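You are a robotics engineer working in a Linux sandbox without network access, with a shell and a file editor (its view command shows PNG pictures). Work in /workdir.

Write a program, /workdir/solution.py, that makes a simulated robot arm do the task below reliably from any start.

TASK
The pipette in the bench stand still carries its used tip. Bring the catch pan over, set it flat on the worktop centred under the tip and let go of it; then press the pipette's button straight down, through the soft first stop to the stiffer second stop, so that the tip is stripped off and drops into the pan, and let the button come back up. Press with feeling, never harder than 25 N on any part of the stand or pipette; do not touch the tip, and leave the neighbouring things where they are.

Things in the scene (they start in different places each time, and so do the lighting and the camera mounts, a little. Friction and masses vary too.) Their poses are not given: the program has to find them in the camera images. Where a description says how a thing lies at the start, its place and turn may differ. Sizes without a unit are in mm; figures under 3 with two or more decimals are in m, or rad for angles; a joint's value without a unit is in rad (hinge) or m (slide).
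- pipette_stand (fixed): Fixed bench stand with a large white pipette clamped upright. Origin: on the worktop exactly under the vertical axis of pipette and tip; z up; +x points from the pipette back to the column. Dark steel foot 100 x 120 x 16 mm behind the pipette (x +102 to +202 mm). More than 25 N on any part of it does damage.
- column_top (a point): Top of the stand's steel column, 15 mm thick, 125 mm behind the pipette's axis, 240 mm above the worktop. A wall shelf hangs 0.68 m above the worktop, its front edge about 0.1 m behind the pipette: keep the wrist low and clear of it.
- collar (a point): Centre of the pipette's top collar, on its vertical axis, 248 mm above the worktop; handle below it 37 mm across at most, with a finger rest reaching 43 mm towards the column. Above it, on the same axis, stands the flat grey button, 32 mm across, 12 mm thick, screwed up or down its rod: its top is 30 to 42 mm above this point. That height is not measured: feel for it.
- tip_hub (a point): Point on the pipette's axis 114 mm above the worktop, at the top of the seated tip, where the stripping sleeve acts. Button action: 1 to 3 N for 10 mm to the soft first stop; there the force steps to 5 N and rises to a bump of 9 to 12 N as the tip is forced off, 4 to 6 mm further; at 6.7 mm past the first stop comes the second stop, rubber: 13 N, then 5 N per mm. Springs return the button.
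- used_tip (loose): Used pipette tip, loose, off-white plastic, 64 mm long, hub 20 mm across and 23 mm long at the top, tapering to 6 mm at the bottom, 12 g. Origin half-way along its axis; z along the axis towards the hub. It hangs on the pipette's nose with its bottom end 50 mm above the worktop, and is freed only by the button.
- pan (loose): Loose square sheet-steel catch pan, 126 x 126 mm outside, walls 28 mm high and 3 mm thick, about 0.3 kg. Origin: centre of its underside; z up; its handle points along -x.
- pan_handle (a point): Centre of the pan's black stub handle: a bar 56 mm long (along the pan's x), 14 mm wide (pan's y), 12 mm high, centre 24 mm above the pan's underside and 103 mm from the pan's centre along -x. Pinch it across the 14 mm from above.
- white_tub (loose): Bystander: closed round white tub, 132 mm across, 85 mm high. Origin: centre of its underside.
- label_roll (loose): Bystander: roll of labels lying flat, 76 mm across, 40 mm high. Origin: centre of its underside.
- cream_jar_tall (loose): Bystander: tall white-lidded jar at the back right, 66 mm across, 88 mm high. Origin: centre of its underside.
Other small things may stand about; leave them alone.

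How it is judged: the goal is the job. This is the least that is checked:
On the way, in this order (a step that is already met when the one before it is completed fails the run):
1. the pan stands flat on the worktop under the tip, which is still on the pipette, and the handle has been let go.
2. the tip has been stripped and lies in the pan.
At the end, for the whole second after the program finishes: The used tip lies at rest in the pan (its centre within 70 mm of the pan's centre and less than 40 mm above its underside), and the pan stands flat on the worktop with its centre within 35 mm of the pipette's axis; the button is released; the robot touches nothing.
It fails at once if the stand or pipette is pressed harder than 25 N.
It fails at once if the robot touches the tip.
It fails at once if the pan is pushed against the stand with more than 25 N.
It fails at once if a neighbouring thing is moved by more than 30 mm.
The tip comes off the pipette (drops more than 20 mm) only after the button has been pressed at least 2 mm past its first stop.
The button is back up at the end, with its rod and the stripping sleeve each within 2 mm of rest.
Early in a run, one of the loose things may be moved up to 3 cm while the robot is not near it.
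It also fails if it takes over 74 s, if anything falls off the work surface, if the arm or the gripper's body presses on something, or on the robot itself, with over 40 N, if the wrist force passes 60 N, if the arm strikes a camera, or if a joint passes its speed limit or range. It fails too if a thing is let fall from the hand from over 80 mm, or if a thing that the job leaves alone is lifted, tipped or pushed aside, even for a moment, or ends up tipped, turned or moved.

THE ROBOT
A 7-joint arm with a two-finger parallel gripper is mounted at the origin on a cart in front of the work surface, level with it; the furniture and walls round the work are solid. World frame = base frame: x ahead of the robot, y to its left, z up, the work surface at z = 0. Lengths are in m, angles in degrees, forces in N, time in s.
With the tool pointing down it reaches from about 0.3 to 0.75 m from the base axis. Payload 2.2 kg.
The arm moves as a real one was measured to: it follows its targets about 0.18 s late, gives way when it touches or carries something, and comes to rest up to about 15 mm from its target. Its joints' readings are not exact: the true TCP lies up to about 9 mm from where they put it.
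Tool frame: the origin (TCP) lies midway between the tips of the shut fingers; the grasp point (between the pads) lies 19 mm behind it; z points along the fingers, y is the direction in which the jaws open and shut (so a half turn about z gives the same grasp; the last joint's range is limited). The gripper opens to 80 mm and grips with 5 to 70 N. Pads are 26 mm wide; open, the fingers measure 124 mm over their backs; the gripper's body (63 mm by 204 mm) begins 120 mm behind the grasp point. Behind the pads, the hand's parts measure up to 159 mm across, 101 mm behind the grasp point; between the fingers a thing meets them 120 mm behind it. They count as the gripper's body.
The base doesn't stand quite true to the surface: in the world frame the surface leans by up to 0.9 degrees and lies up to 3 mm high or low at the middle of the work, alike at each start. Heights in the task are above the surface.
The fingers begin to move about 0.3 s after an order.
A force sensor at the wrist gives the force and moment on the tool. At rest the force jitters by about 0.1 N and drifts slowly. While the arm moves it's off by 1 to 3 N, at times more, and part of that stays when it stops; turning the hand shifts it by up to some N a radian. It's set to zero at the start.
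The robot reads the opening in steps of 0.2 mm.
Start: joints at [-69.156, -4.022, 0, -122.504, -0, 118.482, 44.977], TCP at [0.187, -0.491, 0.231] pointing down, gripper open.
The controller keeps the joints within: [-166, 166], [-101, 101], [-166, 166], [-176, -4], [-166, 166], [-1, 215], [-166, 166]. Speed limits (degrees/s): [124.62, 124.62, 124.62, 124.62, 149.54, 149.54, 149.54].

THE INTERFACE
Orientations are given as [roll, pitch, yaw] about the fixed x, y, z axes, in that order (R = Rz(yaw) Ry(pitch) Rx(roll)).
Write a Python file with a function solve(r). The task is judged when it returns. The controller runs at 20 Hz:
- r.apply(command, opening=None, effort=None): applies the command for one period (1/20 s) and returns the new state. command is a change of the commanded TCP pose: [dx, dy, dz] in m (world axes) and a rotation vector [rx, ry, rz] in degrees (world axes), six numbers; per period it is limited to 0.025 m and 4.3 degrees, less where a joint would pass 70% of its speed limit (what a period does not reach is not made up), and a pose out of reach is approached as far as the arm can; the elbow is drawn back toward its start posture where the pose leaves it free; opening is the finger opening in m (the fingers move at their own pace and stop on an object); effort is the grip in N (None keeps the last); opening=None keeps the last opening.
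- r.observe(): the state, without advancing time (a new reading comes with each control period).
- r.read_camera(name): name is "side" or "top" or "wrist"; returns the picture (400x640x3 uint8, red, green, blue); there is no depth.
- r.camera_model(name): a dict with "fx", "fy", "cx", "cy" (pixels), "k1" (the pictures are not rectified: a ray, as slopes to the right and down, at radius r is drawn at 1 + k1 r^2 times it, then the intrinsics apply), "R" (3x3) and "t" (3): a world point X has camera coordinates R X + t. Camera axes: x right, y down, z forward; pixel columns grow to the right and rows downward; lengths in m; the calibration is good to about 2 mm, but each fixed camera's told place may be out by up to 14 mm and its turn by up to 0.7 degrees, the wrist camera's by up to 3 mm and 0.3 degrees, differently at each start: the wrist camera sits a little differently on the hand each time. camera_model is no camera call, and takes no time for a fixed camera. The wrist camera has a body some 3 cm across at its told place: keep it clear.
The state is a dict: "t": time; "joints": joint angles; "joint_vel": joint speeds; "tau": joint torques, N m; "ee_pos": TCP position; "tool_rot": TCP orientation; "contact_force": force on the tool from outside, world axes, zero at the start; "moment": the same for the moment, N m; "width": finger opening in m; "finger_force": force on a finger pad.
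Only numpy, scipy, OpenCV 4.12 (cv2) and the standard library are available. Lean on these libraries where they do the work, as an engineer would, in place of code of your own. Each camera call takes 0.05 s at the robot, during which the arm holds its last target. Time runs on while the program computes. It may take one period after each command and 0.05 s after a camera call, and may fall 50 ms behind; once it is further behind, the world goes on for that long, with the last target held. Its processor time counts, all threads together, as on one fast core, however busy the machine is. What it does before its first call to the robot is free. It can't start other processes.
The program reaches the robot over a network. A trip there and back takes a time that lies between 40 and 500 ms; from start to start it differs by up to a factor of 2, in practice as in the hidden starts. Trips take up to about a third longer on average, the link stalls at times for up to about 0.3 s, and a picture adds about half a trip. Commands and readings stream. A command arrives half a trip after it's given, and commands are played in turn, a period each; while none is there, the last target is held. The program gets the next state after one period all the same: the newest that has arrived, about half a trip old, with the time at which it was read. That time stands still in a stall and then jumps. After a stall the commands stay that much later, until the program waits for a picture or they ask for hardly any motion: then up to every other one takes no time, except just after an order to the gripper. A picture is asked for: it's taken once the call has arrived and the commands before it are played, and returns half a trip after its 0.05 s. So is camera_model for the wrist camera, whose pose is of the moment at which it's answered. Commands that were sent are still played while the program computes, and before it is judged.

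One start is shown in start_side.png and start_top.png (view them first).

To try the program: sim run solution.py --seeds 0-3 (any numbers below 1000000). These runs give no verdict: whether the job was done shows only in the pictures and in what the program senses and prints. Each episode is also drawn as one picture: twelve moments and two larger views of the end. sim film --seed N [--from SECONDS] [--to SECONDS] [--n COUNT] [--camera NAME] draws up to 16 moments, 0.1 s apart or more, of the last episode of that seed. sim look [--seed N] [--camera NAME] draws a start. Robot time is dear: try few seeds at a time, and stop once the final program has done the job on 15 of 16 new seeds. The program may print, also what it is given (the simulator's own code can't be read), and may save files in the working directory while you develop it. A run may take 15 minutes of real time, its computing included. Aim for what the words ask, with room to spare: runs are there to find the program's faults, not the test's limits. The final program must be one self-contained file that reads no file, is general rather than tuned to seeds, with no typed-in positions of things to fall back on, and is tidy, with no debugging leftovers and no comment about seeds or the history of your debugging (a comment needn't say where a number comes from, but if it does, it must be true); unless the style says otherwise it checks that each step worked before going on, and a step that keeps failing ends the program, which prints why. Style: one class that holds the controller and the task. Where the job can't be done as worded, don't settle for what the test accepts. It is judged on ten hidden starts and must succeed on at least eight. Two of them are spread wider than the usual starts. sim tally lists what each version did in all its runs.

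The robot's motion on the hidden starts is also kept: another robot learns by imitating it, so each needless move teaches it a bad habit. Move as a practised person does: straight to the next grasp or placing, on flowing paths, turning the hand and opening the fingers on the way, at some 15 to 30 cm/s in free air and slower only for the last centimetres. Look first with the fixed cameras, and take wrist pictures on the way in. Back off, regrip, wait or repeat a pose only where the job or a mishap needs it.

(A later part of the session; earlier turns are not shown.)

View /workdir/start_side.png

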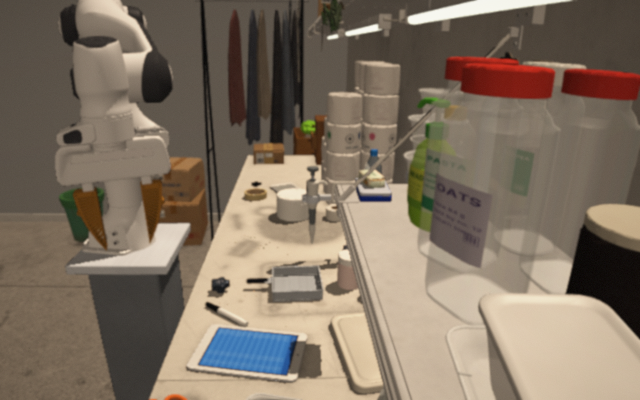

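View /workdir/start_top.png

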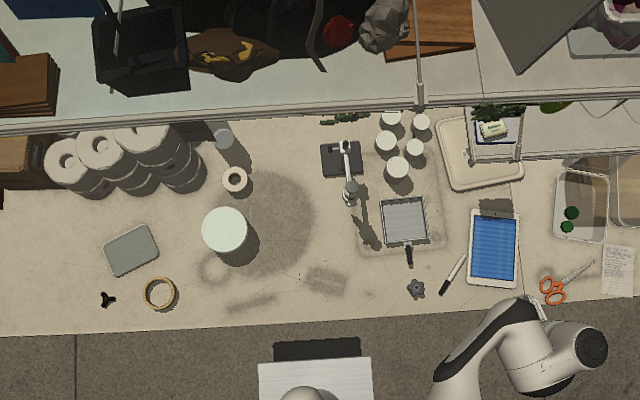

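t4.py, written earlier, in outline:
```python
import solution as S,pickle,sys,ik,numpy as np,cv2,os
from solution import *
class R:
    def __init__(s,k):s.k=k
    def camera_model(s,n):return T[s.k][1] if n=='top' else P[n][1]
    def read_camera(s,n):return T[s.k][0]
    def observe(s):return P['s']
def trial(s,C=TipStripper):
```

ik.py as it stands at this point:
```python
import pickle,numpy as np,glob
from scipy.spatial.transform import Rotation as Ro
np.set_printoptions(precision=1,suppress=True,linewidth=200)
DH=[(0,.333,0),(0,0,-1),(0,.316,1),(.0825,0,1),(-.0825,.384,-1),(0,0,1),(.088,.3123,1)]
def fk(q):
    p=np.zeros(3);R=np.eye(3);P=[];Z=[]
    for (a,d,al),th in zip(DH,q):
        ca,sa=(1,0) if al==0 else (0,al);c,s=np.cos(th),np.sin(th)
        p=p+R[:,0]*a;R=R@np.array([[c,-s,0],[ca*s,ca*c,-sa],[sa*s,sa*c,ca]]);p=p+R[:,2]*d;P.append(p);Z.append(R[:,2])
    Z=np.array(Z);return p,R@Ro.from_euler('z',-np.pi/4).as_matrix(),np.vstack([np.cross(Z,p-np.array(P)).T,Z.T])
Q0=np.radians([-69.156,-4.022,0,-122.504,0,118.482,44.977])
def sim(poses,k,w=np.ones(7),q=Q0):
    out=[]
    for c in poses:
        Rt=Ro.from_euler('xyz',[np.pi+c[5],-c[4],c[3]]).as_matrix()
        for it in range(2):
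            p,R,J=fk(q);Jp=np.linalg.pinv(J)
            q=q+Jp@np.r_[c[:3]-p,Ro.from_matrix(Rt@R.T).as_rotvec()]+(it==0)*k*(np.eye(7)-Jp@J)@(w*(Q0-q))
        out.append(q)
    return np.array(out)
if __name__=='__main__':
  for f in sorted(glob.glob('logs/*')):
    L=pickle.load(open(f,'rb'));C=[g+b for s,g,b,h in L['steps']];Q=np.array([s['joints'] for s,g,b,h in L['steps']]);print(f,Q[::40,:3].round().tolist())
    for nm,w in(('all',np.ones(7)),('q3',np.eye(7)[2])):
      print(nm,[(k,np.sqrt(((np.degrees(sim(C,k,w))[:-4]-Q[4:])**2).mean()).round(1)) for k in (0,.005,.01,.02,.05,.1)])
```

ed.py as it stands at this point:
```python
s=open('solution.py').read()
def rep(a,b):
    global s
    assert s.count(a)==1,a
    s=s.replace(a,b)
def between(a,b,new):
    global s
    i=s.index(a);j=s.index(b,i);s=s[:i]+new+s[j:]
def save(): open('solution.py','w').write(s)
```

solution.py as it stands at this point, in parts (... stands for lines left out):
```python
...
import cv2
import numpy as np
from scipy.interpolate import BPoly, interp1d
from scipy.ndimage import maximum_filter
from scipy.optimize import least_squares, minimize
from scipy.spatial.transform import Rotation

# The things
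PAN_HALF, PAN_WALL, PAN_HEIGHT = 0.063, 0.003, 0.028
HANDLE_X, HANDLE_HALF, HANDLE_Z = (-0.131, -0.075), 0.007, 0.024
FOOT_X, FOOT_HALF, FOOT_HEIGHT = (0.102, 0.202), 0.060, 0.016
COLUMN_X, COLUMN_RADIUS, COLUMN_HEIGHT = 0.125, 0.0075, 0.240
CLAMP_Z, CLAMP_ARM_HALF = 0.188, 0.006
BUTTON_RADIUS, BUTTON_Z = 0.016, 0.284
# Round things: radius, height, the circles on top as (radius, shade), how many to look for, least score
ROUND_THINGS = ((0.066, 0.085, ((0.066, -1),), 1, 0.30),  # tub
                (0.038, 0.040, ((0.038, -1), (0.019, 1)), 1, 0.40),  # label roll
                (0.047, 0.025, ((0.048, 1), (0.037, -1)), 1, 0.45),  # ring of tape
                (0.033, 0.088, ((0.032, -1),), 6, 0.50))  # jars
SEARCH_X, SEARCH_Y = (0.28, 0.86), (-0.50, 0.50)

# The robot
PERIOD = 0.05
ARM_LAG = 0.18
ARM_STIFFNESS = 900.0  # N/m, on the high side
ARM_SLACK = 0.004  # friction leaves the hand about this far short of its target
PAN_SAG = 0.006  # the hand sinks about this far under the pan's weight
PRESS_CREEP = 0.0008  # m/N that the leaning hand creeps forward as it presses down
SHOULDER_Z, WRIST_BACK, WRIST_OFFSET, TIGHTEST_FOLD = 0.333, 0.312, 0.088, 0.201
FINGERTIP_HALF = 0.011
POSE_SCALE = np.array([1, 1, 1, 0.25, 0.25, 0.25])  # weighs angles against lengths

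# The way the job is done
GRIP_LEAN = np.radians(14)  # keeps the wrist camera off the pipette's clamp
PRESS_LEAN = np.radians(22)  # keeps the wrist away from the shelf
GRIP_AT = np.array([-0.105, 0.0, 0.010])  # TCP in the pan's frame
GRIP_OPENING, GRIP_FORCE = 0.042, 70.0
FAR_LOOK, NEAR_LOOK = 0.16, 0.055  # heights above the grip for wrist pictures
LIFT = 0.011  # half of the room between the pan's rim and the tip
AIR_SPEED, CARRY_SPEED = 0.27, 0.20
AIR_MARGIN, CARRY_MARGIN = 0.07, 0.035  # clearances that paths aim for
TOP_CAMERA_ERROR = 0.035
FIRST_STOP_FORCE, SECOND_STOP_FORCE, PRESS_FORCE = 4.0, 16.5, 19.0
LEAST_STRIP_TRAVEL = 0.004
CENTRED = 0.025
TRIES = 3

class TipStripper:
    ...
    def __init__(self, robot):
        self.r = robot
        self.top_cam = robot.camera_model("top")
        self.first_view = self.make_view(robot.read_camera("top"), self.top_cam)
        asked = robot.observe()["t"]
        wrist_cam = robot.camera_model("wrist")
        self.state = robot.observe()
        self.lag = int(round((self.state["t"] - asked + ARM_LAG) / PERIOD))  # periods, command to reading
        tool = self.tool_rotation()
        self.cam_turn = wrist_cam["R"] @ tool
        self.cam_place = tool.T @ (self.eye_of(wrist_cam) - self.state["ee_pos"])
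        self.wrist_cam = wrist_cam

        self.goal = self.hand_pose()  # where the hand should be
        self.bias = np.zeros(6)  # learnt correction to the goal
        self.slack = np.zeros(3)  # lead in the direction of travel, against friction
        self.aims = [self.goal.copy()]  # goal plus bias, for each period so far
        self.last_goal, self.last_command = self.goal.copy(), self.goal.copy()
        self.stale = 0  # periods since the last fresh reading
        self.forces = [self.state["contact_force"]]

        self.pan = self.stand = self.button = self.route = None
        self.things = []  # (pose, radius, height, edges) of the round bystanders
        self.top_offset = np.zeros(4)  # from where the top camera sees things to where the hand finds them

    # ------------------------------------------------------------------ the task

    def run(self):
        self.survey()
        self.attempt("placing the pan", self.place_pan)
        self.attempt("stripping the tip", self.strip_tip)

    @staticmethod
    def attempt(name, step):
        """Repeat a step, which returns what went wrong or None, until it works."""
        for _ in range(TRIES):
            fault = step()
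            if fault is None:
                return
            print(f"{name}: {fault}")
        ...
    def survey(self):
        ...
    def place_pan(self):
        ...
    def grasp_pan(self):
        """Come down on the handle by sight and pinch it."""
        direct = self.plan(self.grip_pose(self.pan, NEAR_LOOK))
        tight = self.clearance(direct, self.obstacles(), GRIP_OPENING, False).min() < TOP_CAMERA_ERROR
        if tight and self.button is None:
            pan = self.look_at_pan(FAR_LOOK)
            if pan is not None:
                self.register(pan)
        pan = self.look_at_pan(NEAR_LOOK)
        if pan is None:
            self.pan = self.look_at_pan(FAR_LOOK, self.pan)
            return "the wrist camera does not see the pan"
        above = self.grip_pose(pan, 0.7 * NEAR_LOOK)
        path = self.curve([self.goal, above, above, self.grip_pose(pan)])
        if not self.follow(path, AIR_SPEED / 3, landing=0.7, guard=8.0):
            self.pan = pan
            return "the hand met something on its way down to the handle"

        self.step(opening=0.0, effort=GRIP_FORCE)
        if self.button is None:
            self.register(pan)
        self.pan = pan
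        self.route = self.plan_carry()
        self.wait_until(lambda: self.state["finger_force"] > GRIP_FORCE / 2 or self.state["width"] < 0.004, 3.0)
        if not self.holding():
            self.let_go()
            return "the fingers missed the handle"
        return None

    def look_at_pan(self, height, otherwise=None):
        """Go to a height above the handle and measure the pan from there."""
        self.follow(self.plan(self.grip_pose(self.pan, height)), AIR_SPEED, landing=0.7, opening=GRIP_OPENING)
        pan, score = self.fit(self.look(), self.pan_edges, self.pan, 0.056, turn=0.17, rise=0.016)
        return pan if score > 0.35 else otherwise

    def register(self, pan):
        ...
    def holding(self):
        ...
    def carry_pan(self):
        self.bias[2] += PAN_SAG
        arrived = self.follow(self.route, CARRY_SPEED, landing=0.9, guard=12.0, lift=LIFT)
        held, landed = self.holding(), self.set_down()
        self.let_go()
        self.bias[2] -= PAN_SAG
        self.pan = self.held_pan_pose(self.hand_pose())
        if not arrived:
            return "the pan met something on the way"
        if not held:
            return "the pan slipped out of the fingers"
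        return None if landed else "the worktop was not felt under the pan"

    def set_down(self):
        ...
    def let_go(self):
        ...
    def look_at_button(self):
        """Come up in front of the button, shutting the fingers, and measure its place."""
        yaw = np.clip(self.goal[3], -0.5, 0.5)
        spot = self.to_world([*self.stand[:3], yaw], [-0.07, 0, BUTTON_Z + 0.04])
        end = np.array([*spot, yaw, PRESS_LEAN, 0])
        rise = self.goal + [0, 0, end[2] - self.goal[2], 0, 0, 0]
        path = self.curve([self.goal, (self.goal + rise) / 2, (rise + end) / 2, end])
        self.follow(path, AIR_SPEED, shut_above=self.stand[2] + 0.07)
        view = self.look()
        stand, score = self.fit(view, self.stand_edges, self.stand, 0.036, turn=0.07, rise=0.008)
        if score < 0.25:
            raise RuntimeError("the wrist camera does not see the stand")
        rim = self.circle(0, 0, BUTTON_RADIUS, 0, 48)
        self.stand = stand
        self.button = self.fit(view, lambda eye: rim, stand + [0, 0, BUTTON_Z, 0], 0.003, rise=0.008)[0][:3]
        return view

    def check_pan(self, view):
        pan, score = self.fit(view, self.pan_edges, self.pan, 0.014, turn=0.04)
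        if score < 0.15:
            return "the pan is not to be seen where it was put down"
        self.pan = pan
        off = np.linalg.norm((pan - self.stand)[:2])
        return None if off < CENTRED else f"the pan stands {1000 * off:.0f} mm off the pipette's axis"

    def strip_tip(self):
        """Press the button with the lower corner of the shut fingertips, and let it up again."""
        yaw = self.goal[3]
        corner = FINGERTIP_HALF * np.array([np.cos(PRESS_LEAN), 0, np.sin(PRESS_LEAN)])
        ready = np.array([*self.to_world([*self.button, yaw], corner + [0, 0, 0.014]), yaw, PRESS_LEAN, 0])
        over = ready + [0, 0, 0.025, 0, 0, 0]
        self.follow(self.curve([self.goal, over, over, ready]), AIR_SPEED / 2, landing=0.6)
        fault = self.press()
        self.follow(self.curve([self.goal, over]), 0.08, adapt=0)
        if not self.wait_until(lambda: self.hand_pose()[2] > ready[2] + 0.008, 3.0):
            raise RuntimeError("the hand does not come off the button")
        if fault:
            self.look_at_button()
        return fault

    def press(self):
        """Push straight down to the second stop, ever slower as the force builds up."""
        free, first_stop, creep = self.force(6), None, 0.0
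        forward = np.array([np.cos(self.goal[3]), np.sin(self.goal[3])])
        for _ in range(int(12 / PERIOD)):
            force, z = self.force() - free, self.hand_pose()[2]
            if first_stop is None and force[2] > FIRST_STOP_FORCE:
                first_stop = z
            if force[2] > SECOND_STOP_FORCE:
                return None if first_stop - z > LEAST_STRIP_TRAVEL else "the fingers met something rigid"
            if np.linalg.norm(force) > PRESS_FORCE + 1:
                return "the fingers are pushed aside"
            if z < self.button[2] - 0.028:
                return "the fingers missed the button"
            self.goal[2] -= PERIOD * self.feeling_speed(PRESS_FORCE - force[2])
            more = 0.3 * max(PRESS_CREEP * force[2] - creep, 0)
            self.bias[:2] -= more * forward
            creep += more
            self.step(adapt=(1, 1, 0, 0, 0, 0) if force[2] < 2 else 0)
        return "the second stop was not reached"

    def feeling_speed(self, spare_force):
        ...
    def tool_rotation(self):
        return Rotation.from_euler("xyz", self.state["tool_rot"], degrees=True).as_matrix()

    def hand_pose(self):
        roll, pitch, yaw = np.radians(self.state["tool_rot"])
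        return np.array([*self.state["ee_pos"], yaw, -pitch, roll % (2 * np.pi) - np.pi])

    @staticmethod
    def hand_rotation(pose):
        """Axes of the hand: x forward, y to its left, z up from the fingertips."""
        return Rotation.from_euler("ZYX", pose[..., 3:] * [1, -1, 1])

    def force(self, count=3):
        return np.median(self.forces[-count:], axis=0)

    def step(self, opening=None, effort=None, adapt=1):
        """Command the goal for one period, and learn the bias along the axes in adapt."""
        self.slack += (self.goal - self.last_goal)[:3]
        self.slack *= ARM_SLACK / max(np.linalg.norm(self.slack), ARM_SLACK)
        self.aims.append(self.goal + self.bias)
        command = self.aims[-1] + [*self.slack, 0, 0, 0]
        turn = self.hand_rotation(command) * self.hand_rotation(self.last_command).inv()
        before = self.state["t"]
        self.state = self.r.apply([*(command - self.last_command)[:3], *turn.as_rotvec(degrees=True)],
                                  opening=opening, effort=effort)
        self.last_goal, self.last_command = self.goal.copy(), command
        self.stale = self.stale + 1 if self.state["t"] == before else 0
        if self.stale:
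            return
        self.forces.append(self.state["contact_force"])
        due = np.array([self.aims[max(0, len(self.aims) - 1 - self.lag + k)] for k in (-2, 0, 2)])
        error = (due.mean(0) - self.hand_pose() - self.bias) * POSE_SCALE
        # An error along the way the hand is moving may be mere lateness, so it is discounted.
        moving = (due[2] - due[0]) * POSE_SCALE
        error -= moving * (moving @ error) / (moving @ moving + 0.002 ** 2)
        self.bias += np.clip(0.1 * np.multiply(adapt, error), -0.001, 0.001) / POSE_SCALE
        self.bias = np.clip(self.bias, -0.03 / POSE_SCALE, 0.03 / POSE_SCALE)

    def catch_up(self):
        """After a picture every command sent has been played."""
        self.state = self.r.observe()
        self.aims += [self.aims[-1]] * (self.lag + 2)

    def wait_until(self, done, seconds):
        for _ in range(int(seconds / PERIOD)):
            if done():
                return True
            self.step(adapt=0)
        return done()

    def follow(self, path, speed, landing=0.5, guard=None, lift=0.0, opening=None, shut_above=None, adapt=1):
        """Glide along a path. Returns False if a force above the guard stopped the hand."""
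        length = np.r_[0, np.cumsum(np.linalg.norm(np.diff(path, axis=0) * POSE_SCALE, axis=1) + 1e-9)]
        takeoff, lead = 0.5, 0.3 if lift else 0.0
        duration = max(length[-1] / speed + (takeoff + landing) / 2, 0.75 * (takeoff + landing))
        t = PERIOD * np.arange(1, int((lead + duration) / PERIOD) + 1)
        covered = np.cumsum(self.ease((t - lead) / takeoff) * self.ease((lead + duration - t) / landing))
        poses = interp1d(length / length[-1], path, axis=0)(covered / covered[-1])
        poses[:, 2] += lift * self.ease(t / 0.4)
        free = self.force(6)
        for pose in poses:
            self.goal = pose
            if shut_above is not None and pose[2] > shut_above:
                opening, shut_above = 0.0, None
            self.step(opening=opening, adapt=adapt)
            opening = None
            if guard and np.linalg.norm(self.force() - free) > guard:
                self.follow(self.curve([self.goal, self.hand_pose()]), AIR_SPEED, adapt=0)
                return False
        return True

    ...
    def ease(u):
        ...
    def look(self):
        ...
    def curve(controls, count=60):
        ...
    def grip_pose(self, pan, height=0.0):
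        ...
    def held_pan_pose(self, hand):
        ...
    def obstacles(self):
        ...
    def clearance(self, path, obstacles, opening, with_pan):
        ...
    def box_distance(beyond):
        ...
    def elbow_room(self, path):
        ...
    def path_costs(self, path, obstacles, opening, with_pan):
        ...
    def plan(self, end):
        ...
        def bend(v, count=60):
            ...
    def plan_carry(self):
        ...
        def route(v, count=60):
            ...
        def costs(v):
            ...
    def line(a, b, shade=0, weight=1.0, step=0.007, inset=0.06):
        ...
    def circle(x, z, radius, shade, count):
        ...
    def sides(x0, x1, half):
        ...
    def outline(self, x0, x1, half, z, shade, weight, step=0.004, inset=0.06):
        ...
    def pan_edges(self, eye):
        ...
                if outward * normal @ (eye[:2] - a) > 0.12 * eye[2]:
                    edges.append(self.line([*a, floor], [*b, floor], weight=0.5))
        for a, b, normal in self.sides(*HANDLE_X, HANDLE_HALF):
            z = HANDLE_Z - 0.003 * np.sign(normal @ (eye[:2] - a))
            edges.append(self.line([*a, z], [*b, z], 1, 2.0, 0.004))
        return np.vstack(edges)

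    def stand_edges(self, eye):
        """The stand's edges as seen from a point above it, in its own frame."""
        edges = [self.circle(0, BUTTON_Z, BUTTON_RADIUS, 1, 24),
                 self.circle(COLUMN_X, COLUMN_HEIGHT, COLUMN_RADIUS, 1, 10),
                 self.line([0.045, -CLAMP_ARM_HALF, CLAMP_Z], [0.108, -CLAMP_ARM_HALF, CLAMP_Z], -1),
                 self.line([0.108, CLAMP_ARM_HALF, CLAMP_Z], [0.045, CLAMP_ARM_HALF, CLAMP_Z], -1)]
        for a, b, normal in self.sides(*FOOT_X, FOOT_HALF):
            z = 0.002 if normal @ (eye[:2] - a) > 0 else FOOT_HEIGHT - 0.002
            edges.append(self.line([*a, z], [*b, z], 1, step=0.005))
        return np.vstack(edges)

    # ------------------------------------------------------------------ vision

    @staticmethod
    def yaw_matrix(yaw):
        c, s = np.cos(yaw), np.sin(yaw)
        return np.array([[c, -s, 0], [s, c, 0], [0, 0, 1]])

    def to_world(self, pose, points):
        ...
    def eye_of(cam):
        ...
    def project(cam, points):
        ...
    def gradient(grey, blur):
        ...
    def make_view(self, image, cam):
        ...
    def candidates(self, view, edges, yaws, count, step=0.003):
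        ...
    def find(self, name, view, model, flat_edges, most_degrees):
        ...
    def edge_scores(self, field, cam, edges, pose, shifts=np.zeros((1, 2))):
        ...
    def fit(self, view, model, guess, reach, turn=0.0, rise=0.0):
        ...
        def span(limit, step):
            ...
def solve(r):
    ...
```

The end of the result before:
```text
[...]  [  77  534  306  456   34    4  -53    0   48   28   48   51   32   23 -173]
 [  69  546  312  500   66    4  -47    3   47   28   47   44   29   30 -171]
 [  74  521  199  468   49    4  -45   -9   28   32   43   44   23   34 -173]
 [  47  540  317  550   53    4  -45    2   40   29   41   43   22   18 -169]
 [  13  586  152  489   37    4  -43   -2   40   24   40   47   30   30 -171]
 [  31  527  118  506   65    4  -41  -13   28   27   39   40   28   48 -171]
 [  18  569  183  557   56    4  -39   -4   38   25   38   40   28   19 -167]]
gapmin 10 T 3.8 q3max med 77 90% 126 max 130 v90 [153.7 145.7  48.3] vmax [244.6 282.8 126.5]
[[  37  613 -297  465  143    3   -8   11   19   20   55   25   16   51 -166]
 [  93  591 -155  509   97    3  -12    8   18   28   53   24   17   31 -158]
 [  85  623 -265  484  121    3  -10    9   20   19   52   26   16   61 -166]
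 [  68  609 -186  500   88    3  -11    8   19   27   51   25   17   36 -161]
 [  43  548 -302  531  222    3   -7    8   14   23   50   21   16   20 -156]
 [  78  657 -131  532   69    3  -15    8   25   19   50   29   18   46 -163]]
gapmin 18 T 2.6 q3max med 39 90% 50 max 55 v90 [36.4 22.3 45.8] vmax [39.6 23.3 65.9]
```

```bash
cd /workdir; cat > t5.py <<'E'
from t4 import *
from multiprocessing import Pool
def f(a):
    dx,dz,dyaw,dlean=a
    class C(TipStripper):
        def plan(self,end):
            inner=np.linspace(self.goal,end,4)[1:3];inner[1]=.5*(inner[1]+end);inner[:,2]=np.maximum(inner[:,2],end[2]+.12)
            inner+=[dx,0,dz,np.radians(dyaw),np.radians(dlean),0]
            return self.curve([self.goal,*inner,end])
        def plan_carry(self): return self.curve([self.goal,self.goal+.001])
    A=np.array([trial(s,C) for s in list(sc) if sc[s][0][1]>0][::2]) if 0 else np.array([trial(s,C) for s in [k for k in sc if sc[k][0][1]>0][::2]])
    return a,'gap %.0f T %.1f q2min %.0f q3 med %.0f 90%% %.0f max %.0f'%(A[:,4].min(),A[:,5].mean(),A[:,6].mean(),*np.percentile(A[:,10],[50,90,100])),np.percentile(A[:,11:13],90,axis=0)
with Pool(4) as p:
    for r in p.map(f,[(0,0,0,0),(.08,0,0,0),(.16,0,0,0),(0,0,0,-20),(0,0,40,0),(0,0,-40,0),(0,0,80,0),(0,.1,0,0),(0,-.08,0,0),(.08,0,0,-15),(.08,0,40,-15),(.08,0,-40,-15),(-.04,0,0,0),(0,0,0,10),(.12,.05,0,-20),(.08,0,40,0)]):print(r)
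E
OPENBLAS_NUM_THREADS=1 python3 t5.py
```

```text
((0, 0, 0, 0), 'gap -47 T 3.8 q2min -45 q3 med 77 90% 123 max 129', array([161.6, 115.4]))
((0.08, 0, 0, 0), 'gap -40 T 3.9 q2min -32 q3 med 62 90% 124 max 130', array([ 81.5, 114.4]))
((0.16, 0, 0, 0), 'gap -40 T 4.0 q2min -21 q3 med 54 90% 120 max 130', array([ 38.6, 137.5]))
((0, 0, 0, -20), 'gap -33 T 3.9 q2min -30 q3 med 59 90% 119 max 130', array([ 64.8, 101.7]))
((0, 0, 40, 0), 'gap -42 T 4.0 q2min -43 q3 med 69 90% 123 max 130', array([151.6, 117.1]))
((0, 0, -40, 0), 'gap -38 T 4.0 q2min -44 q3 med 97 90% 125 max 131', array([144.8, 109.9]))
((0, 0, 80, 0), 'gap -47 T 4.6 q2min -40 q3 med 59 90% 122 max 130', array([ 79.7, 111.6]))
((0, 0.1, 0, 0), 'gap -36 T 4.0 q2min -50 q3 med 117 90% 127 max 132', array([152.6,  92.9]))
((0, -0.08, 0, 0), 'gap -45 T 3.8 q2min -36 q3 med 68 90% 124 max 130', array([113.4, 132.2]))
((0.08, 0, 0, -15), 'gap -41 T 3.9 q2min -22 q3 med 55 90% 120 max 130', array([ 46.5, 117.7]))
((0.08, 0, 40, -15), 'gap -39 T 4.1 q2min -22 q3 med 53 90% 120 max 130', array([ 55.3, 111.3]))
((0.08, 0, -40, -15), 'gap -40 T 4.1 q2min -23 q3 med 57 90% 120 max 130', array([ 35.2, 129.6]))
((-0.04, 0, 0, 0), 'gap -36 T 3.8 q2min -52 q3 med 80 90% 123 max 129', array([170.5, 114.9]))
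((0, 0, 0, 10), 'gap -40 T 3.8 q2min -53 q3 med 78 90% 123 max 130', array([141.4, 119.4]))
((0.12, 0.05, 0, -20), 'gap -38 T 4.0 q2min -16 q3 med 53 90% 120 max 130', array([ 41.4, 125.1]))
((0.08, 0, 40, 0), 'gap -45 T 4.1 q2min -31 q3 med 57 90% 122 max 130', array([ 79.6, 107.3]))
```

```bash
cd /workdir; cat > t6.py <<'E'
from ik import *
import ik
for f in sorted(glob.glob('logs/*')):
    L=pickle.load(open(f,'rb'));C=[];Q=[];t=None
    for s,g,b,h in L['steps'][:400]:
        C.append(h);Q.append(s['joints'])
    Q=np.array(Q);n=95 if '9516' in f else len(Q)
    print([(k,np.sqrt(((np.degrees(sim(C[:n],k,np.eye(7)[2]))-Q[:n])**2).mean()).round(1).item()) for k in (.015,.02,.025,.03,.035,.04,.05)])
    if n==95: print(np.c_[Q[:n:8,:3],np.degrees(sim(C[:n],.025,np.eye(7)[2]))[::8,:3]])
E
OPENBLAS_NUM_THREADS=1 python3 t6.py
cat > t7.py <<'E'
from t4 import *
from multiprocessing import Pool
import time
def batch(paths,dt):
    n=len(paths);q=np.tile(ik.Q0,(n,1));out=[]
    Rt=(Rotation.from_euler('ZYX',paths[...,3:].reshape(-1,3)*[1,-1,1])*Rotation.from_euler('x',np.pi)*Rotation.from_euler('z',np.pi/4)).as_matrix().reshape(n,-1,3,3)
    for i in range(paths.shape[1]):
        p=np.zeros((n,3));R=np.tile(np.eye(3),(n,1,1));Ps=[];Z=[]
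        for (a,d,al),th in zip(ik.DH,q.T):
            ca,sa=(1,0) if al==0 else (0,al);c,s=np.cos(th),np.sin(th);o=0*c
            p=p+R[:,:,0]*a;R=R@np.array([[c,-s,o],[ca*s,ca*c,o-sa],[sa*s,sa*c,o+ca]]).transpose(2,0,1);p=p+R[:,:,2]*d;Ps.append(p);Z.append(R[:,:,2])
        Z=np.stack(Z,1);Jt=np.concatenate([np.cross(Z,p[:,None]-np.stack(Ps,1)),Z],2);J=Jt.transpose(0,2,1)
        e=np.c_[paths[:,i,:3]-p,.5*np.cross(R,Rt[:,i],axis=1).sum(2)]
        pull=-.5*dt[:,None]*q*np.eye(7)[2]
        q=q+pull+(Jt@np.linalg.solve(J@Jt+1e-5*np.eye(6),e[...,None]-J@pull[...,None]))[...,0];out.append(q)
    return np.stack(out,1)
def f(a):
    W,speed,mask=a;S.AIR_SPEED=speed;V=[]
    class C(TipStripper):
        def plan(self,end):
            ob=self.obstacles();inner=np.linspace(self.goal,end,4)[1:3];inner[1]=.5*(inner[1]+end);inner[:,2]=np.maximum(inner[:,2],end[2]+.12)
            bend=lambda v,n=60:self.curve([self.goal,*(inner+v.reshape(2,6)/POSE_SCALE*mask),end],n)
            def costs(vs):
                P=np.array([bend(v,30) for v in vs]);Ls=np.linalg.norm(np.diff(P,axis=1)*POSE_SCALE,axis=2).sum(1)
                Q=batch(P,np.full(len(P),(Ls[0]/speed+.6)/30))
                return np.array([np.r_[self.path_costs(p,ob,.042,False),(np.diff(p[:,4:],axis=0)*.2*5.5).ravel(),W*np.maximum(q[:,2]-.5,0)] for p,q in zip(P,Q)])
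            def jac(v):
                c=costs(np.vstack([v,v+1e-3*np.eye(12)]));return (c[1:]-c[0]).T*1e3
            o=least_squares(lambda v:costs([v])[0],np.zeros(12),jac,bounds=(np.array([-.3,-.3,-.06,-.4,-.25,-.2]*2),.4),x_scale=.05,ftol=1e-2,max_nfev=12);V.append((o.x.reshape(2,6)/POSE_SCALE*[1e3,1e3,1e3,57,57,57]).ravel())
            return bend(o.x)
    t=time.process_time();A=np.array([trial(s,C) for s in [k for k in sc if sc[k][0][1]>0][::2]])
    return a,'cpu %.2f gap %.0f T %.1f q2min %.0f q3 med %.0f 90%% %.0f max %.0f n>80 %d'%((time.process_time()-t)/len(A),A[:,4].min(),A[:,5].mean(),A[:,6].mean(),*np.percentile(A[:,10],[50,90,100]),(A[:,10]>80).sum()),np.percentile(A[:,11:13],90,axis=0),np.median(V,0)
if __name__=='__main__':
  with Pool(4) as p:
    for r in p.map(f,[(w,sp,m) for w in (.3,1) for sp in (.27,.18) for m in ([1,1,1,1,1,1],[1,1,1,0,1,0])]):print(*r)
E
OPENBLAS_NUM_THREADS=1 python3 t7.py
```

```text
[(0.015, 3.9), (0.02, 2.2), (0.025, 1.2), (0.03, 1.0), (0.035, 1.5), (0.04, 2.0), (0.05, 2.8)]
[(0.015, 1.6), (0.02, 1.2), (0.025, 1.1), (0.03, 1.3), (0.035, 1.6), (0.04, 1.8), (0.05, 2.2)]
[(0.015, 4.4), (0.02, 2.8), (0.025, 1.9), (0.03, 1.5), (0.035, 1.6), (0.04, 1.9), (0.05, 2.5)]
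[(0.015, 1.4), (0.02, 1.7), (0.025, 3.2), (0.03, 4.8), (0.035, 6.3), (0.04, 7.6), (0.05, 9.9)]
[[-69.2  -4.1  -0.  -69.2  -4.1   0. ]
 [-68.8  -4.8   0.7 -68.7  -4.8   0.5]
 [-64.6 -15.5   3.9 -64.8 -15.5   4. ]
 [-57.4 -30.1   6.9 -58.  -30.1   7.5]
 [-47.1 -42.5  10.6 -47.8 -42.6  11.3]
 [-34.1 -52.1  17.8 -33.6 -51.9  17.2]
 [-20.6 -54.4  28.  -18.8 -53.7  25.9]
 [-10.9 -49.8  39.2  -7.8 -48.2  35.3]
 [ -9.6 -36.1  52.2  -5.  -33.4  46.3]
 [-20.5 -20.8  69.9 -16.5 -17.9  64.3]
 [-28.4 -12.7  76.4 -24.9 -10.3  71.6]
 [-29.6 -11.4  76.  -24.8  -8.7  69.7]]
(0.3, 0.27, [1, 1, 1, 1, 1, 1]) cpu 0.30 gap 16 T 3.9 q2min -41 q3 med 56 90% 120 max 125 n>80 6 [ 65.6 150.2] [   6.2    4.2  -23.5   -6.     8.8  -17.8  -43.3 -106.6  -45.9   -7.1  -10.5    2.6]
(0.3, 0.27, [1, 1, 1, 0, 1, 0]) cpu 0.30 gap 18 T 3.9 q2min -41 q3 med 57 90% 120 max 125 n>80 6 [ 62.  126.3] [ 16.6  16.6 -32.7   8.   12.2  -1.6 -46.6 -98.8 -48.    0.  -19.3   0. ]
(0.3, 0.18, [1, 1, 1, 1, 1, 1]) cpu 0.30 gap 11 T 5.4 q2min -41 q3 med 59 90% 120 max 125 n>80 6 [ 50.6 143. ] [  5.3   4.7 -19.5  -4.4   5.5 -13.8 -43.3 -99.9 -45.4  -9.4  -9.    0.2]
(0.3, 0.18, [1, 1, 1, 0, 1, 0]) cpu 0.30 gap 19 T 5.4 q2min -42 q3 med 59 90% 120 max 124 n>80 6 [ 49.5 127.5] [ 12.5  13.2 -27.9   2.3   6.5   0.  -44.6 -97.4 -47.1   0.  -15.    0. ]
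(1, 0.27, [1, 1, 1, 1, 1, 1]) cpu 0.34 gap 16 T 3.9 q2min -41 q3 med 50 90% 120 max 122 n>80 5 [ 60.5 236.1] [  6.4  -1.  -30.6  -9.5  20.6 -24.7 -38.  -87.3 -52.7  -2.6  -7.8   0.4]
(1, 0.27, [1, 1, 1, 0, 1, 0]) cpu 0.34 gap 11 T 4.0 q2min -39 q3 med 49 90% 120 max 122 n>80 4 [ 62.1 161.8] [ 57.   68.9 -45.4 -11.2  31.4   0.1   0.7 -85.3 -42.1   0.  -38.8   0. ]
(1, 0.18, [1, 1, 1, 1, 1, 1]) cpu 0.32 gap 14 T 5.5 q2min -40 q3 med 54 90% 121 max 125 n>80 6 [ 45.2 190.6] [  7.2   3.  -27.3  -6.7  11.9 -21.6 -36.5 -95.5 -49.9  -7.4  -7.1  -2. ]
(1, 0.18, [1, 1, 1, 0, 1, 0]) cpu 0.33 gap 20 T 5.5 q2min -40 q3 med 52 90% 120 max 122 n>80 4 [ 43.8 148.7] [ 28.2  49.6 -37.9   4.3  19.3   1.9 -23.3 -66.5 -47.2   0.  -30.7   0. ]
```

```bash
cd /workdir; python3 -c "
import pickle,numpy as np,glob
np.set_printoptions(precision=0,suppress=True,linewidth=200)
for f in sorted(glob.glob('logs/*')):
    L=pickle.load(open(f,'rb'));V=np.array([s['joint_vel'] for s,*_ in L['steps']]);Q=np.array([s['joints'] for s,*_ in L['steps']]);print(f)
    for n,a,b in L['marks']:
        if n=='follow':i=a+np.abs(V[a:b+4]).max(1).argmax();print('  ',a,b,np.abs(V[a:b+4]).max(0),Q[i])
"
cat > t8.py <<'E'
from t4 import *
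from multiprocessing import Pool
def f(a):
    W,lo,zlo=a;V=[]
    class C(TipStripper):
        def plan(self,end):
            ob=self.obstacles();inner=np.linspace(self.goal,end,4)[1:3];inner[1]=.5*(inner[1]+end);inner[:,2]=np.maximum(inner[:,2],end[2]+.12)
            def bend(v,n=60):
                c=inner.copy();c[:,[0,1,2,4]]+=v.reshape(2,4)*[1,1,1,4];return self.curve([self.goal,*c,end],n)
            def costs(v):
                p=bend(v,24);w=p[:,:3]+WRIST_BACK*self.hand_rotation(p).as_matrix()[:,:,2]
                out=np.linalg.norm(w[:,:2],axis=1)-.088*np.cos(p[:,4]);up=w[:,2]-.088*np.sin(p[:,4])-.333
                short=.393-np.hypot(out-.0825,up-.316)
                return np.r_[self.path_costs(p,ob,.042,False),np.diff(p[:,4])*.2*5,W*np.maximum(short,0)]
            o=least_squares(costs,np.zeros(8),bounds=(np.array([-.2,-.2,zlo,lo]*2),.25),x_scale=.05,ftol=1e-2,max_nfev=15);V.append(o.x*1e3)
            return bend(o.x)
    A=np.array([trial(s,C) for s in [k for k in sc if sc[k][0][1]>0]])
    return a,'gap',np.sort(A[:,4])[:5],'T %.1f q2min %.0f q3 med %.0f flips %d fast %d'%(A[:,5].mean(),A[:,6].mean(),np.median(A[:,10]),(A[:,10]>80).sum(),(A[:,11:13].max(1)>60).sum()),np.percentile(A[:,11:13],90,axis=0),np.median(V,0)
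with Pool(4) as p:
    for r in p.map(f,[(0,-.001,-.001),(1,-.06,-.001),(2,-.06,-.001),(2,-.12,-.001),(4,-.12,-.001),(2,-.12,-.06),(4,-.2,-.06),(2,-.03,-.06)]):print(*r)
E
OPENBLAS_NUM_THREADS=1 python3 t8.py
```

```text
logs/223102586.pkl
   0 43 [18. 25. 11. 28.  9. 33. 15.] [ -49.   -8.   11. -149.    6.  154.   35.]
   46 70 [ 5. 16.  6.  5.  7. 14.  3.] [ -41.    7.    8. -148.    3.  169.   35.]
   80 128 [16. 15. 16. 22. 24.  9. 22.] [ -36.    5.   12. -156.    8.  174.   32.]
   160 194 [ 8. 50. 11. 23. 17. 55. 12.] [ -17.  -12.   14. -160.   16.  163.   22.]
   197 222 [ 3. 26.  2. 19.  3. 13.  4.] [ -12.  -27.    7. -139.    9.  134.   31.]
   273 304 [ 1.  4.  1.  7.  2. 15.  1.] [  -6.  -20.    2. -138.    6.  140.   33.]
logs/223103701.pkl
   0 47 [29. 21.  7. 34. 25. 31. 31.] [ -64.  -10.    3. -135.    0.  128.   38.]
   50 76 [ 7. 22.  4. 10. 30. 13. 26.] [ -28.   -3.    2. -159.   29.  169.   -4.]
   86 128 [16.  6. 12.  6. 23.  7. 17.] [ -28.    4.    4. -157.   35.  173.  -11.]
   161 195 [ 6. 51. 18. 23. 52. 54. 38.] [  -9.   -8.    9. -159.   20.  164.   11.]
   198 224 [ 4. 26.  2. 19.  2. 12.  4.] [  -6.  -26.    4. -138.   11.  132.   22.]
   282 315 [ 1.  4.  1.  8.  3. 15.  2.] [  -0.  -19.   -0. -137.    9.  140.   23.]
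logs/223108686.pkl
   0 54 [19. 23. 12. 14.  7. 27. 12.] [ -39.  -12.   15. -138.    7.  139.   34.]
   57 79 [17. 33. 16.  0. 12. 29. 18.] [ -32.    4.   10. -136.    4.  154.   33.]
   82 106 [ 4. 13.  5.  5.  3. 13.  3.] [ -24.   12.    6. -138.   -0.  164.   39.]
   115 164 [24. 25. 16. 35. 52. 11. 49.] [ -30.    6.   10. -154.   16.  172.   20.]
   196 230 [ 31.  66.  14.  24. 100.  65.  79.] [  -6.   -0.   10. -165.   45.  180.   -5.]
   233 258 [ 4. 25.  3. 21.  3. 13.  6.] [ -14.  -36.    8. -144.   12.  130.   26.]
   320 354 [ 1.  3.  1.  9.  3. 15.  2.] [  -5.  -30.    1. -145.    7.  138.   30.]
logs/223109516.pkl
   0 77 [40. 39. 47. 40. 47. 28. 43.] [ -19.  -22.   68. -159.   22.  157.   78.]
   80 111 [82. 18. 81.  3. 56. 13. 43.] [ -50.   -6.   91. -154.  -12.  164.   99.]
   134 151 [64.  3. 70.  2. 15. 21.  8.] [ -63.  -14.  107. -152.   16.  166.   76.]
   154 182 [73. 10. 71.  3. 41. 18. 39.] [ -66.  -11.  106. -153.    4.  167.   78.]
   192 234 [41.  4. 43.  5. 10. 13.  7.] [ -84.  -14.  126. -153.   25.  172.   58.]
   258 292 [78. 26. 87. 17. 30. 38. 18.] [ -75.  -21.   93. -148.   36.  158.   48.]
   295 321 [12. 28. 10. 22. 20. 11. 10.] [ -34.  -21.   40. -130.    6.  133.   63.]
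   382 415 [ 5.  3.  5.  8.  2. 14.  1.] [  -3.  -11.   11. -129.  -10.  139.   75.]
(0, -0.001, -0.001) gap [17.3 23.1 28.6 30.9 31.7] T 3.8 q2min -47 q3 med 77 flips 25 fast 34 [156.7 145.4] [  0.3  -2.7  -1.   -0.9 -39.9 -93.2  -1.   -1. ]
(1, -0.06, -0.001) gap [10.1 16.4 17.8 19.2 19.8] T 3.9 q2min -25 q3 med 66 flips 16 fast 27 [ 68.6 147.3] [ 126.4  -99.4   -1.   -59.5   20.5 -113.5   -1.   -59. ]
(2, -0.06, -0.001) gap [-15.2 -11.6  -7.5  -6.6  -1.4] T 4.1 q2min -19 q3 med 60 flips 13 fast 22 [ 60.9 166.5] [ 191.7 -160.1   -1.   -59.8   62.7  -74.6   -1.   -59.9]
(2, -0.12, -0.001) gap [-10.7  -8.2  -7.9  -6.6  -3.7] T 4.1 q2min -17 q3 med 56 flips 13 fast 15 [ 46.5 167.1] [ 132.6 -118.6    9.6 -119.1   49.5  -66.9   -0.8 -119.7]
(4, -0.12, -0.001) gap [-35.8 -30.8 -29.  -27.3 -26.3] T 4.1 q2min -12 q3 med 52 flips 7 fast 11 [ 37.1 137. ] [ 160.3 -157.7    3.3 -119.7   98.7   -1.    -1.  -119.9]
(2, -0.12, -0.06) gap [-12.4 -11.9  -9.4  -7.1  -0.8] T 4.0 q2min -17 q3 med 56 flips 13 fast 19 [ 49.  180.5] [ 110.8 -111.1  -60.  -119.5   21.5 -103.4  -60.  -119.2]
(4, -0.2, -0.06) gap [-28.4 -27.6 -26.9 -26.6 -25.5] T 4.2 q2min -8 q3 med 51 flips 7 fast 11 [ 39.1 140.7] [  48.4  -77.6  -57.1 -197.3   46.9    8.7  -59.7 -199.5]
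(2, -0.03, -0.06) gap [-12.6 -11.3  -9.8  -9.6  -4.8] T 4.1 q2min -20 q3 med 64 flips 18 fast 28 [ 71.7 160.5] [ 191.2 -167.4  -59.9  -29.9   59.8 -130.2  -60.   -29.6]
```

```bash
cd /workdir; python3 - <<'E'
from ed import *
rep('''SHOULDER_Z, WRIST_BACK''','''LINKS = ((0, 0.333, 0), (0, 0, -90), (0, 0.316, 90), (0.0825, 0, 90), (-0.0825, 0.384, -90), (0, 0, 90),
         (0.088, 0.312, 90))  # modified Denavit-Hartenberg a, d, alpha (degrees), out to the TCP
SHOULDER_Z, WRIST_BACK''')
rep('AIR_SPEED, CARRY_SPEED = 0.27, 0.20\n','''# Gaits: TCP speed, joint speed, time taken to slow down
AIR, CLOSE, CARRY, EASY = (0.27, 1.1, 0.7), (0.09, 0.5, 0.7), (0.20, 0.75, 0.9), (0.13, 0.75, 0.6)
''')
rep('0.042, 70.0','0.048, 70.0')
rep('PRESS_CREEP = 0.0008','PRESS_CREEP = 0.001')
rep('''        self.stale = 0  #''','''        self.joint_steps = [np.zeros(7)]  # what each command is expected to do to the joints
        self.stale = 0  #''')
rep('self.follow(path, AIR_SPEED / 3, landing=0.7, guard=8.0)','self.follow(path, CLOSE, guard=8.0)')
rep('AIR_SPEED, landing=0.7, opening','AIR, opening')
rep('CARRY_SPEED, landing=0.9, guard','CARRY, guard')
rep('path, AIR_SPEED, shut','path, AIR, shut')
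rep('AIR_SPEED / 2, landing=0.6)','EASY)')
rep('over]), 0.08, adapt=0)','over]), CLOSE, adapt=0)')
between('''        turn = self.hand_rotation(command)''','''        self.last_goal, self.last_command = self.goal.copy(), command''','''        twist = self.twist(self.last_command, command)
        self.joint_steps.append(self.joint_step(twist))
        before = self.state["t"]
        self.state = self.r.apply([*twist[:3], *np.degrees(twist[3:])], opening=opening, effort=effort)
''')
rep('''    def force(self, count=3)''','''    def twist(self, start, end):
        return np.r_[(end - start)[:3], (self.hand_rotation(end) * self.hand_rotation(start).inv()).as_rotvec()]

    def joint_step(self, twist):
        """The joint motion that a small move will take, once the commands under way have been played."""
        joints = np.radians(self.state["joints"]) + np.sum(self.joint_steps[-self.lag - self.stale:], axis=0)
        turns = Rotation.from_euler("XZ", np.c_[np.radians([link[2] for link in LINKS]), joints]).as_matrix()
        place, frame, places, axes = np.zeros(3), np.eye(3), [], []
        for (a, d, _), turn in zip(LINKS, turns):
            place, frame = place + a * frame[:, 0], frame @ turn
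            place = place + d * frame[:, 2]
            places.append(place)
            axes.append(frame[:, 2])
        jacobian = np.hstack([np.cross(axes, place - places), axes]).T
        return np.linalg.lstsq(jacobian, twist, rcond=2e-3)[0]

    def force(self, count=3)''')
rep('''        self.aims += [self.aims[-1]] * (self.lag + 2)
''','''        self.aims += [self.aims[-1]] * (self.lag + 2)
        self.joint_steps = [np.zeros(7)]
''')
rep('''        self.bias = np.clip(self.bias, -0.03 / POSE_SCALE, 0.03 / POSE_SCALE)
''','')
between('    def follow(','    @staticmethod\n    def ease','''    def follow(self, path, gait, guard=None, lift=0.0, opening=None, shut_above=None, adapt=1):
        """Glide along a path. Returns False if a force above the guard stopped the hand."""
        speed, joint_speed, landing = gait
        length = np.r_[0, np.cumsum(np.linalg.norm(np.diff(path, axis=0) * POSE_SCALE, axis=1) + 1e-9)]
        takeoff, lead = 0.5, 0.3 if lift else 0.0
        end = lead + max(length[-1] / speed + (takeoff + landing) / 2, 0.75 * (takeoff + landing))
        times = np.linspace(0, end, 200)
        covered = np.cumsum(self.ease((times - lead) / takeoff) * self.ease((end - times) / landing))
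        poses = interp1d(length / length[-1], path, axis=0)(covered / covered[-1])
        poses[:, 2] += lift * self.ease(times / 0.4)
        pose_at = interp1d(times, poses, axis=0, bounds_error=False, fill_value=poses[-1])

        free, t, pace = self.force(6), 0.0, 1.0
        while t < end - PERIOD:
            # Near a singular posture a small move of the hand swings the elbow or wrist round: ease off there.
            swing = np.abs(self.joint_step(self.twist(pose_at(t), pose_at(t + PERIOD)))).max()
            pace = np.clip(PERIOD * joint_speed / (swing + 1e-9), 0.15, min(pace + 0.06, 1.0))
            t += pace * PERIOD
            self.goal = pose_at(t)
            if shut_above is not None and self.goal[2] > shut_above:
                opening, shut_above = 0.0, None
            self.step(opening=opening, adapt=adapt)
            opening = None
            if guard and np.linalg.norm(self.force() - free) > guard:
                self.follow(self.curve([self.goal, self.hand_pose()]), AIR, adapt=0)
                return False
        return True

''')
between('    def stand_edges','    # ------------------------------------------------------------------ vision','''    def foot_edges(self, eye):
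        """The outline of the stand's foot."""
        edges = []
        for a, b, normal in self.sides(*FOOT_X, FOOT_HALF):
            z = 0.002 if normal @ (eye[:2] - a) > 0 else FOOT_HEIGHT - 0.002
            edges.append(self.line([*a, z], [*b, z], 1, step=0.005))
        return np.vstack(edges)

    def button_edges(self, eye):
        """The rim of the button's top, and the lower rim on the side towards the eye."""
        top = self.circle(0, BUTTON_Z, BUTTON_RADIUS, 0, 36)
        lower = self.circle(0, BUTTON_Z - BUTTON_DEPTH, BUTTON_RADIUS, 1, 36)
        return np.vstack([top, lower[lower[:, :2] @ eye[:2] > 0]])

    def head_edges(self, eye):
        """The button, the clamp's arm and the top of the column."""
        return np.vstack([self.button_edges(eye), self.circle(COLUMN_X, COLUMN_HEIGHT, COLUMN_CAP, 1, 16),
                          self.line([0.05, -CLAMP_ARM_HALF, CLAMP_Z], [0.108, -CLAMP_ARM_HALF, CLAMP_Z], -1),
                          self.line([0.108, CLAMP_ARM_HALF, CLAMP_Z], [0.05, CLAMP_ARM_HALF, CLAMP_Z], -1)])

    def stand_edges(self, eye):
        return np.vstack([self.foot_edges(eye), self.head_edges(eye)[::2]])

''')
rep('COLUMN_X, COLUMN_RADIUS, COLUMN_HEIGHT = 0.125, 0.0075, 0.240','COLUMN_X, COLUMN_CAP, COLUMN_HEIGHT = 0.125, 0.008, 0.240')
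rep('BUTTON_RADIUS, BUTTON_Z = 0.016, 0.284','BUTTON_RADIUS, BUTTON_DEPTH, BUTTON_Z = 0.0155, 0.010, 0.284')
between('        stand, score = self.fit(view, self.stand_edges','    def strip_tip','''        head, score = self.fit(view, self.head_edges, self.stand, 0.036, turn=0.07)
        if score < 0.3:
            raise RuntimeError("the wrist camera does not see the button")
        self.stand = head
        self.button = self.fit(view, self.button_edges, head, 0.003)[0][:3] + [0, 0, BUTTON_Z]
        return view

    def check_pan(self, view):
        """Compare the pan with the stand's foot: at one level, a slight tilt of the camera cancels."""
        foot = self.fit(view, self.foot_edges, self.stand, 0.018, turn=0.05)[0]
        pan, score = self.fit(view, self.pan_edges, self.pan + (foot - self.stand) * [1, 1, 0, 0], 0.02, turn=0.04)
        if score < 0.15:
            return "the pan is not to be seen where it was put down"
        off = np.linalg.norm((pan - foot)[:2])
        return None if off < CENTRED else f"the pan stands {1000 * off:.0f} mm off the pipette's axis"

''')
rep('corner + [0, 0, 0.014]','corner + [0, 0, 0.016]')
rep('z < self.button[2] - 0.028','z < self.button[2] - 0.032')
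save()
E
cat > t9.py <<'E'
from solution import *
import pickle,glob,dev,sys
np.set_printoptions(precision=1,suppress=True)
j=TipStripper.__new__(TipStripper);I=[];K=[1e3,1e3,1e3,57.3]
for f in sorted(glob.glob('logs/*'))[-6:]:
    L=pickle.load(open(f,'rb'));F=[x for x in L['fits'] if x[0]==len(L['views'])-1];im,cam=L['views'][-1];v=j.make_view(im,cam)
    pan0=[x for x in F if x[1]=='pan_edges'][0][2]
    h,s1=j.fit(v,j.head_edges,F[0][2],.036,turn=.07);b,s2=j.fit(v,j.button_edges,h,.003);ft,s3=j.fit(v,j.foot_edges,h,.018,turn=.05);p,s4=j.fit(v,j.pan_edges,pan0+(ft-h)*[1,1,0,0],.02,turn=.04)
    print(h*K,(b-h)*K,(ft-h)*K,(p-ft)*K,'hand',(pan0-h)*K,np.array([s1,s2,s3,s4])*100)
    S=3.4;o=cv2.resize(np.clip(im[:270,270:410,::-1]*1.5,0,255).astype('u1'),None,fx=S,fy=S,interpolation=cv2.INTER_CUBIC)
    for m,q,c in((j.head_edges,h,(255,0,255)),(j.foot_edges,ft,(255,255,0)),(j.button_edges,b,(0,0,255)),(j.pan_edges,p,(0,255,0))):
        for x in dev.proj(cam,j.to_world(q,m((j.eye_of(cam)-q[:3])@j.yaw_matrix(q[3]))[:,:3])):cv2.circle(o,tuple(np.rint(((x-[270,0]+.5)*S-.5)*16).astype(int)),20,c,-1,cv2.LINE_AA,4)
    I.append(o)
cv2.imwrite('m.png',np.hstack(I))
E
python3 t9.py
```

View /workdir/m.png

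```text
[536.9 -27.6   1.6  -4.7] [0.2 0.1 0.  0. ] [-0.2 -8.1  0.   1.3] [  0.4 -16.8  -3.    7.3] hand [ 2.4 -6.  -3.   8.5] [54.8 44.1 65.3 27.5]
[545.   13.9   3.9   3.9] [0.2 0.1 0.  0. ] [ 0.4 -7.2  0.   0.8] [-4.9 -1.4 -2.7  9.4] hand [-4.1  6.5 -2.7 11.1] [57.6 50.8 68.2 36.8]
[494.1 -21.7   5.5  -5.3] [-0.1  0.1  0.   0. ] [-2.2 -9.4  0.   1.4] [ 3.  -5.2 -2.  10.4] hand [ 4.6 -1.1 -2.  12. ] [56.1 52.5 65.1 36.8]
[588.   50.2  -1.5 -14.4] [ 0.1 -0.   0.   0. ] [ 2.6 -8.8  0.   2.3] [ 4.7  6.3 -1.8 -3.7] hand [-0.2  9.4 -1.8 -1.6] [43.4 48.5 61.2 37. ]
```

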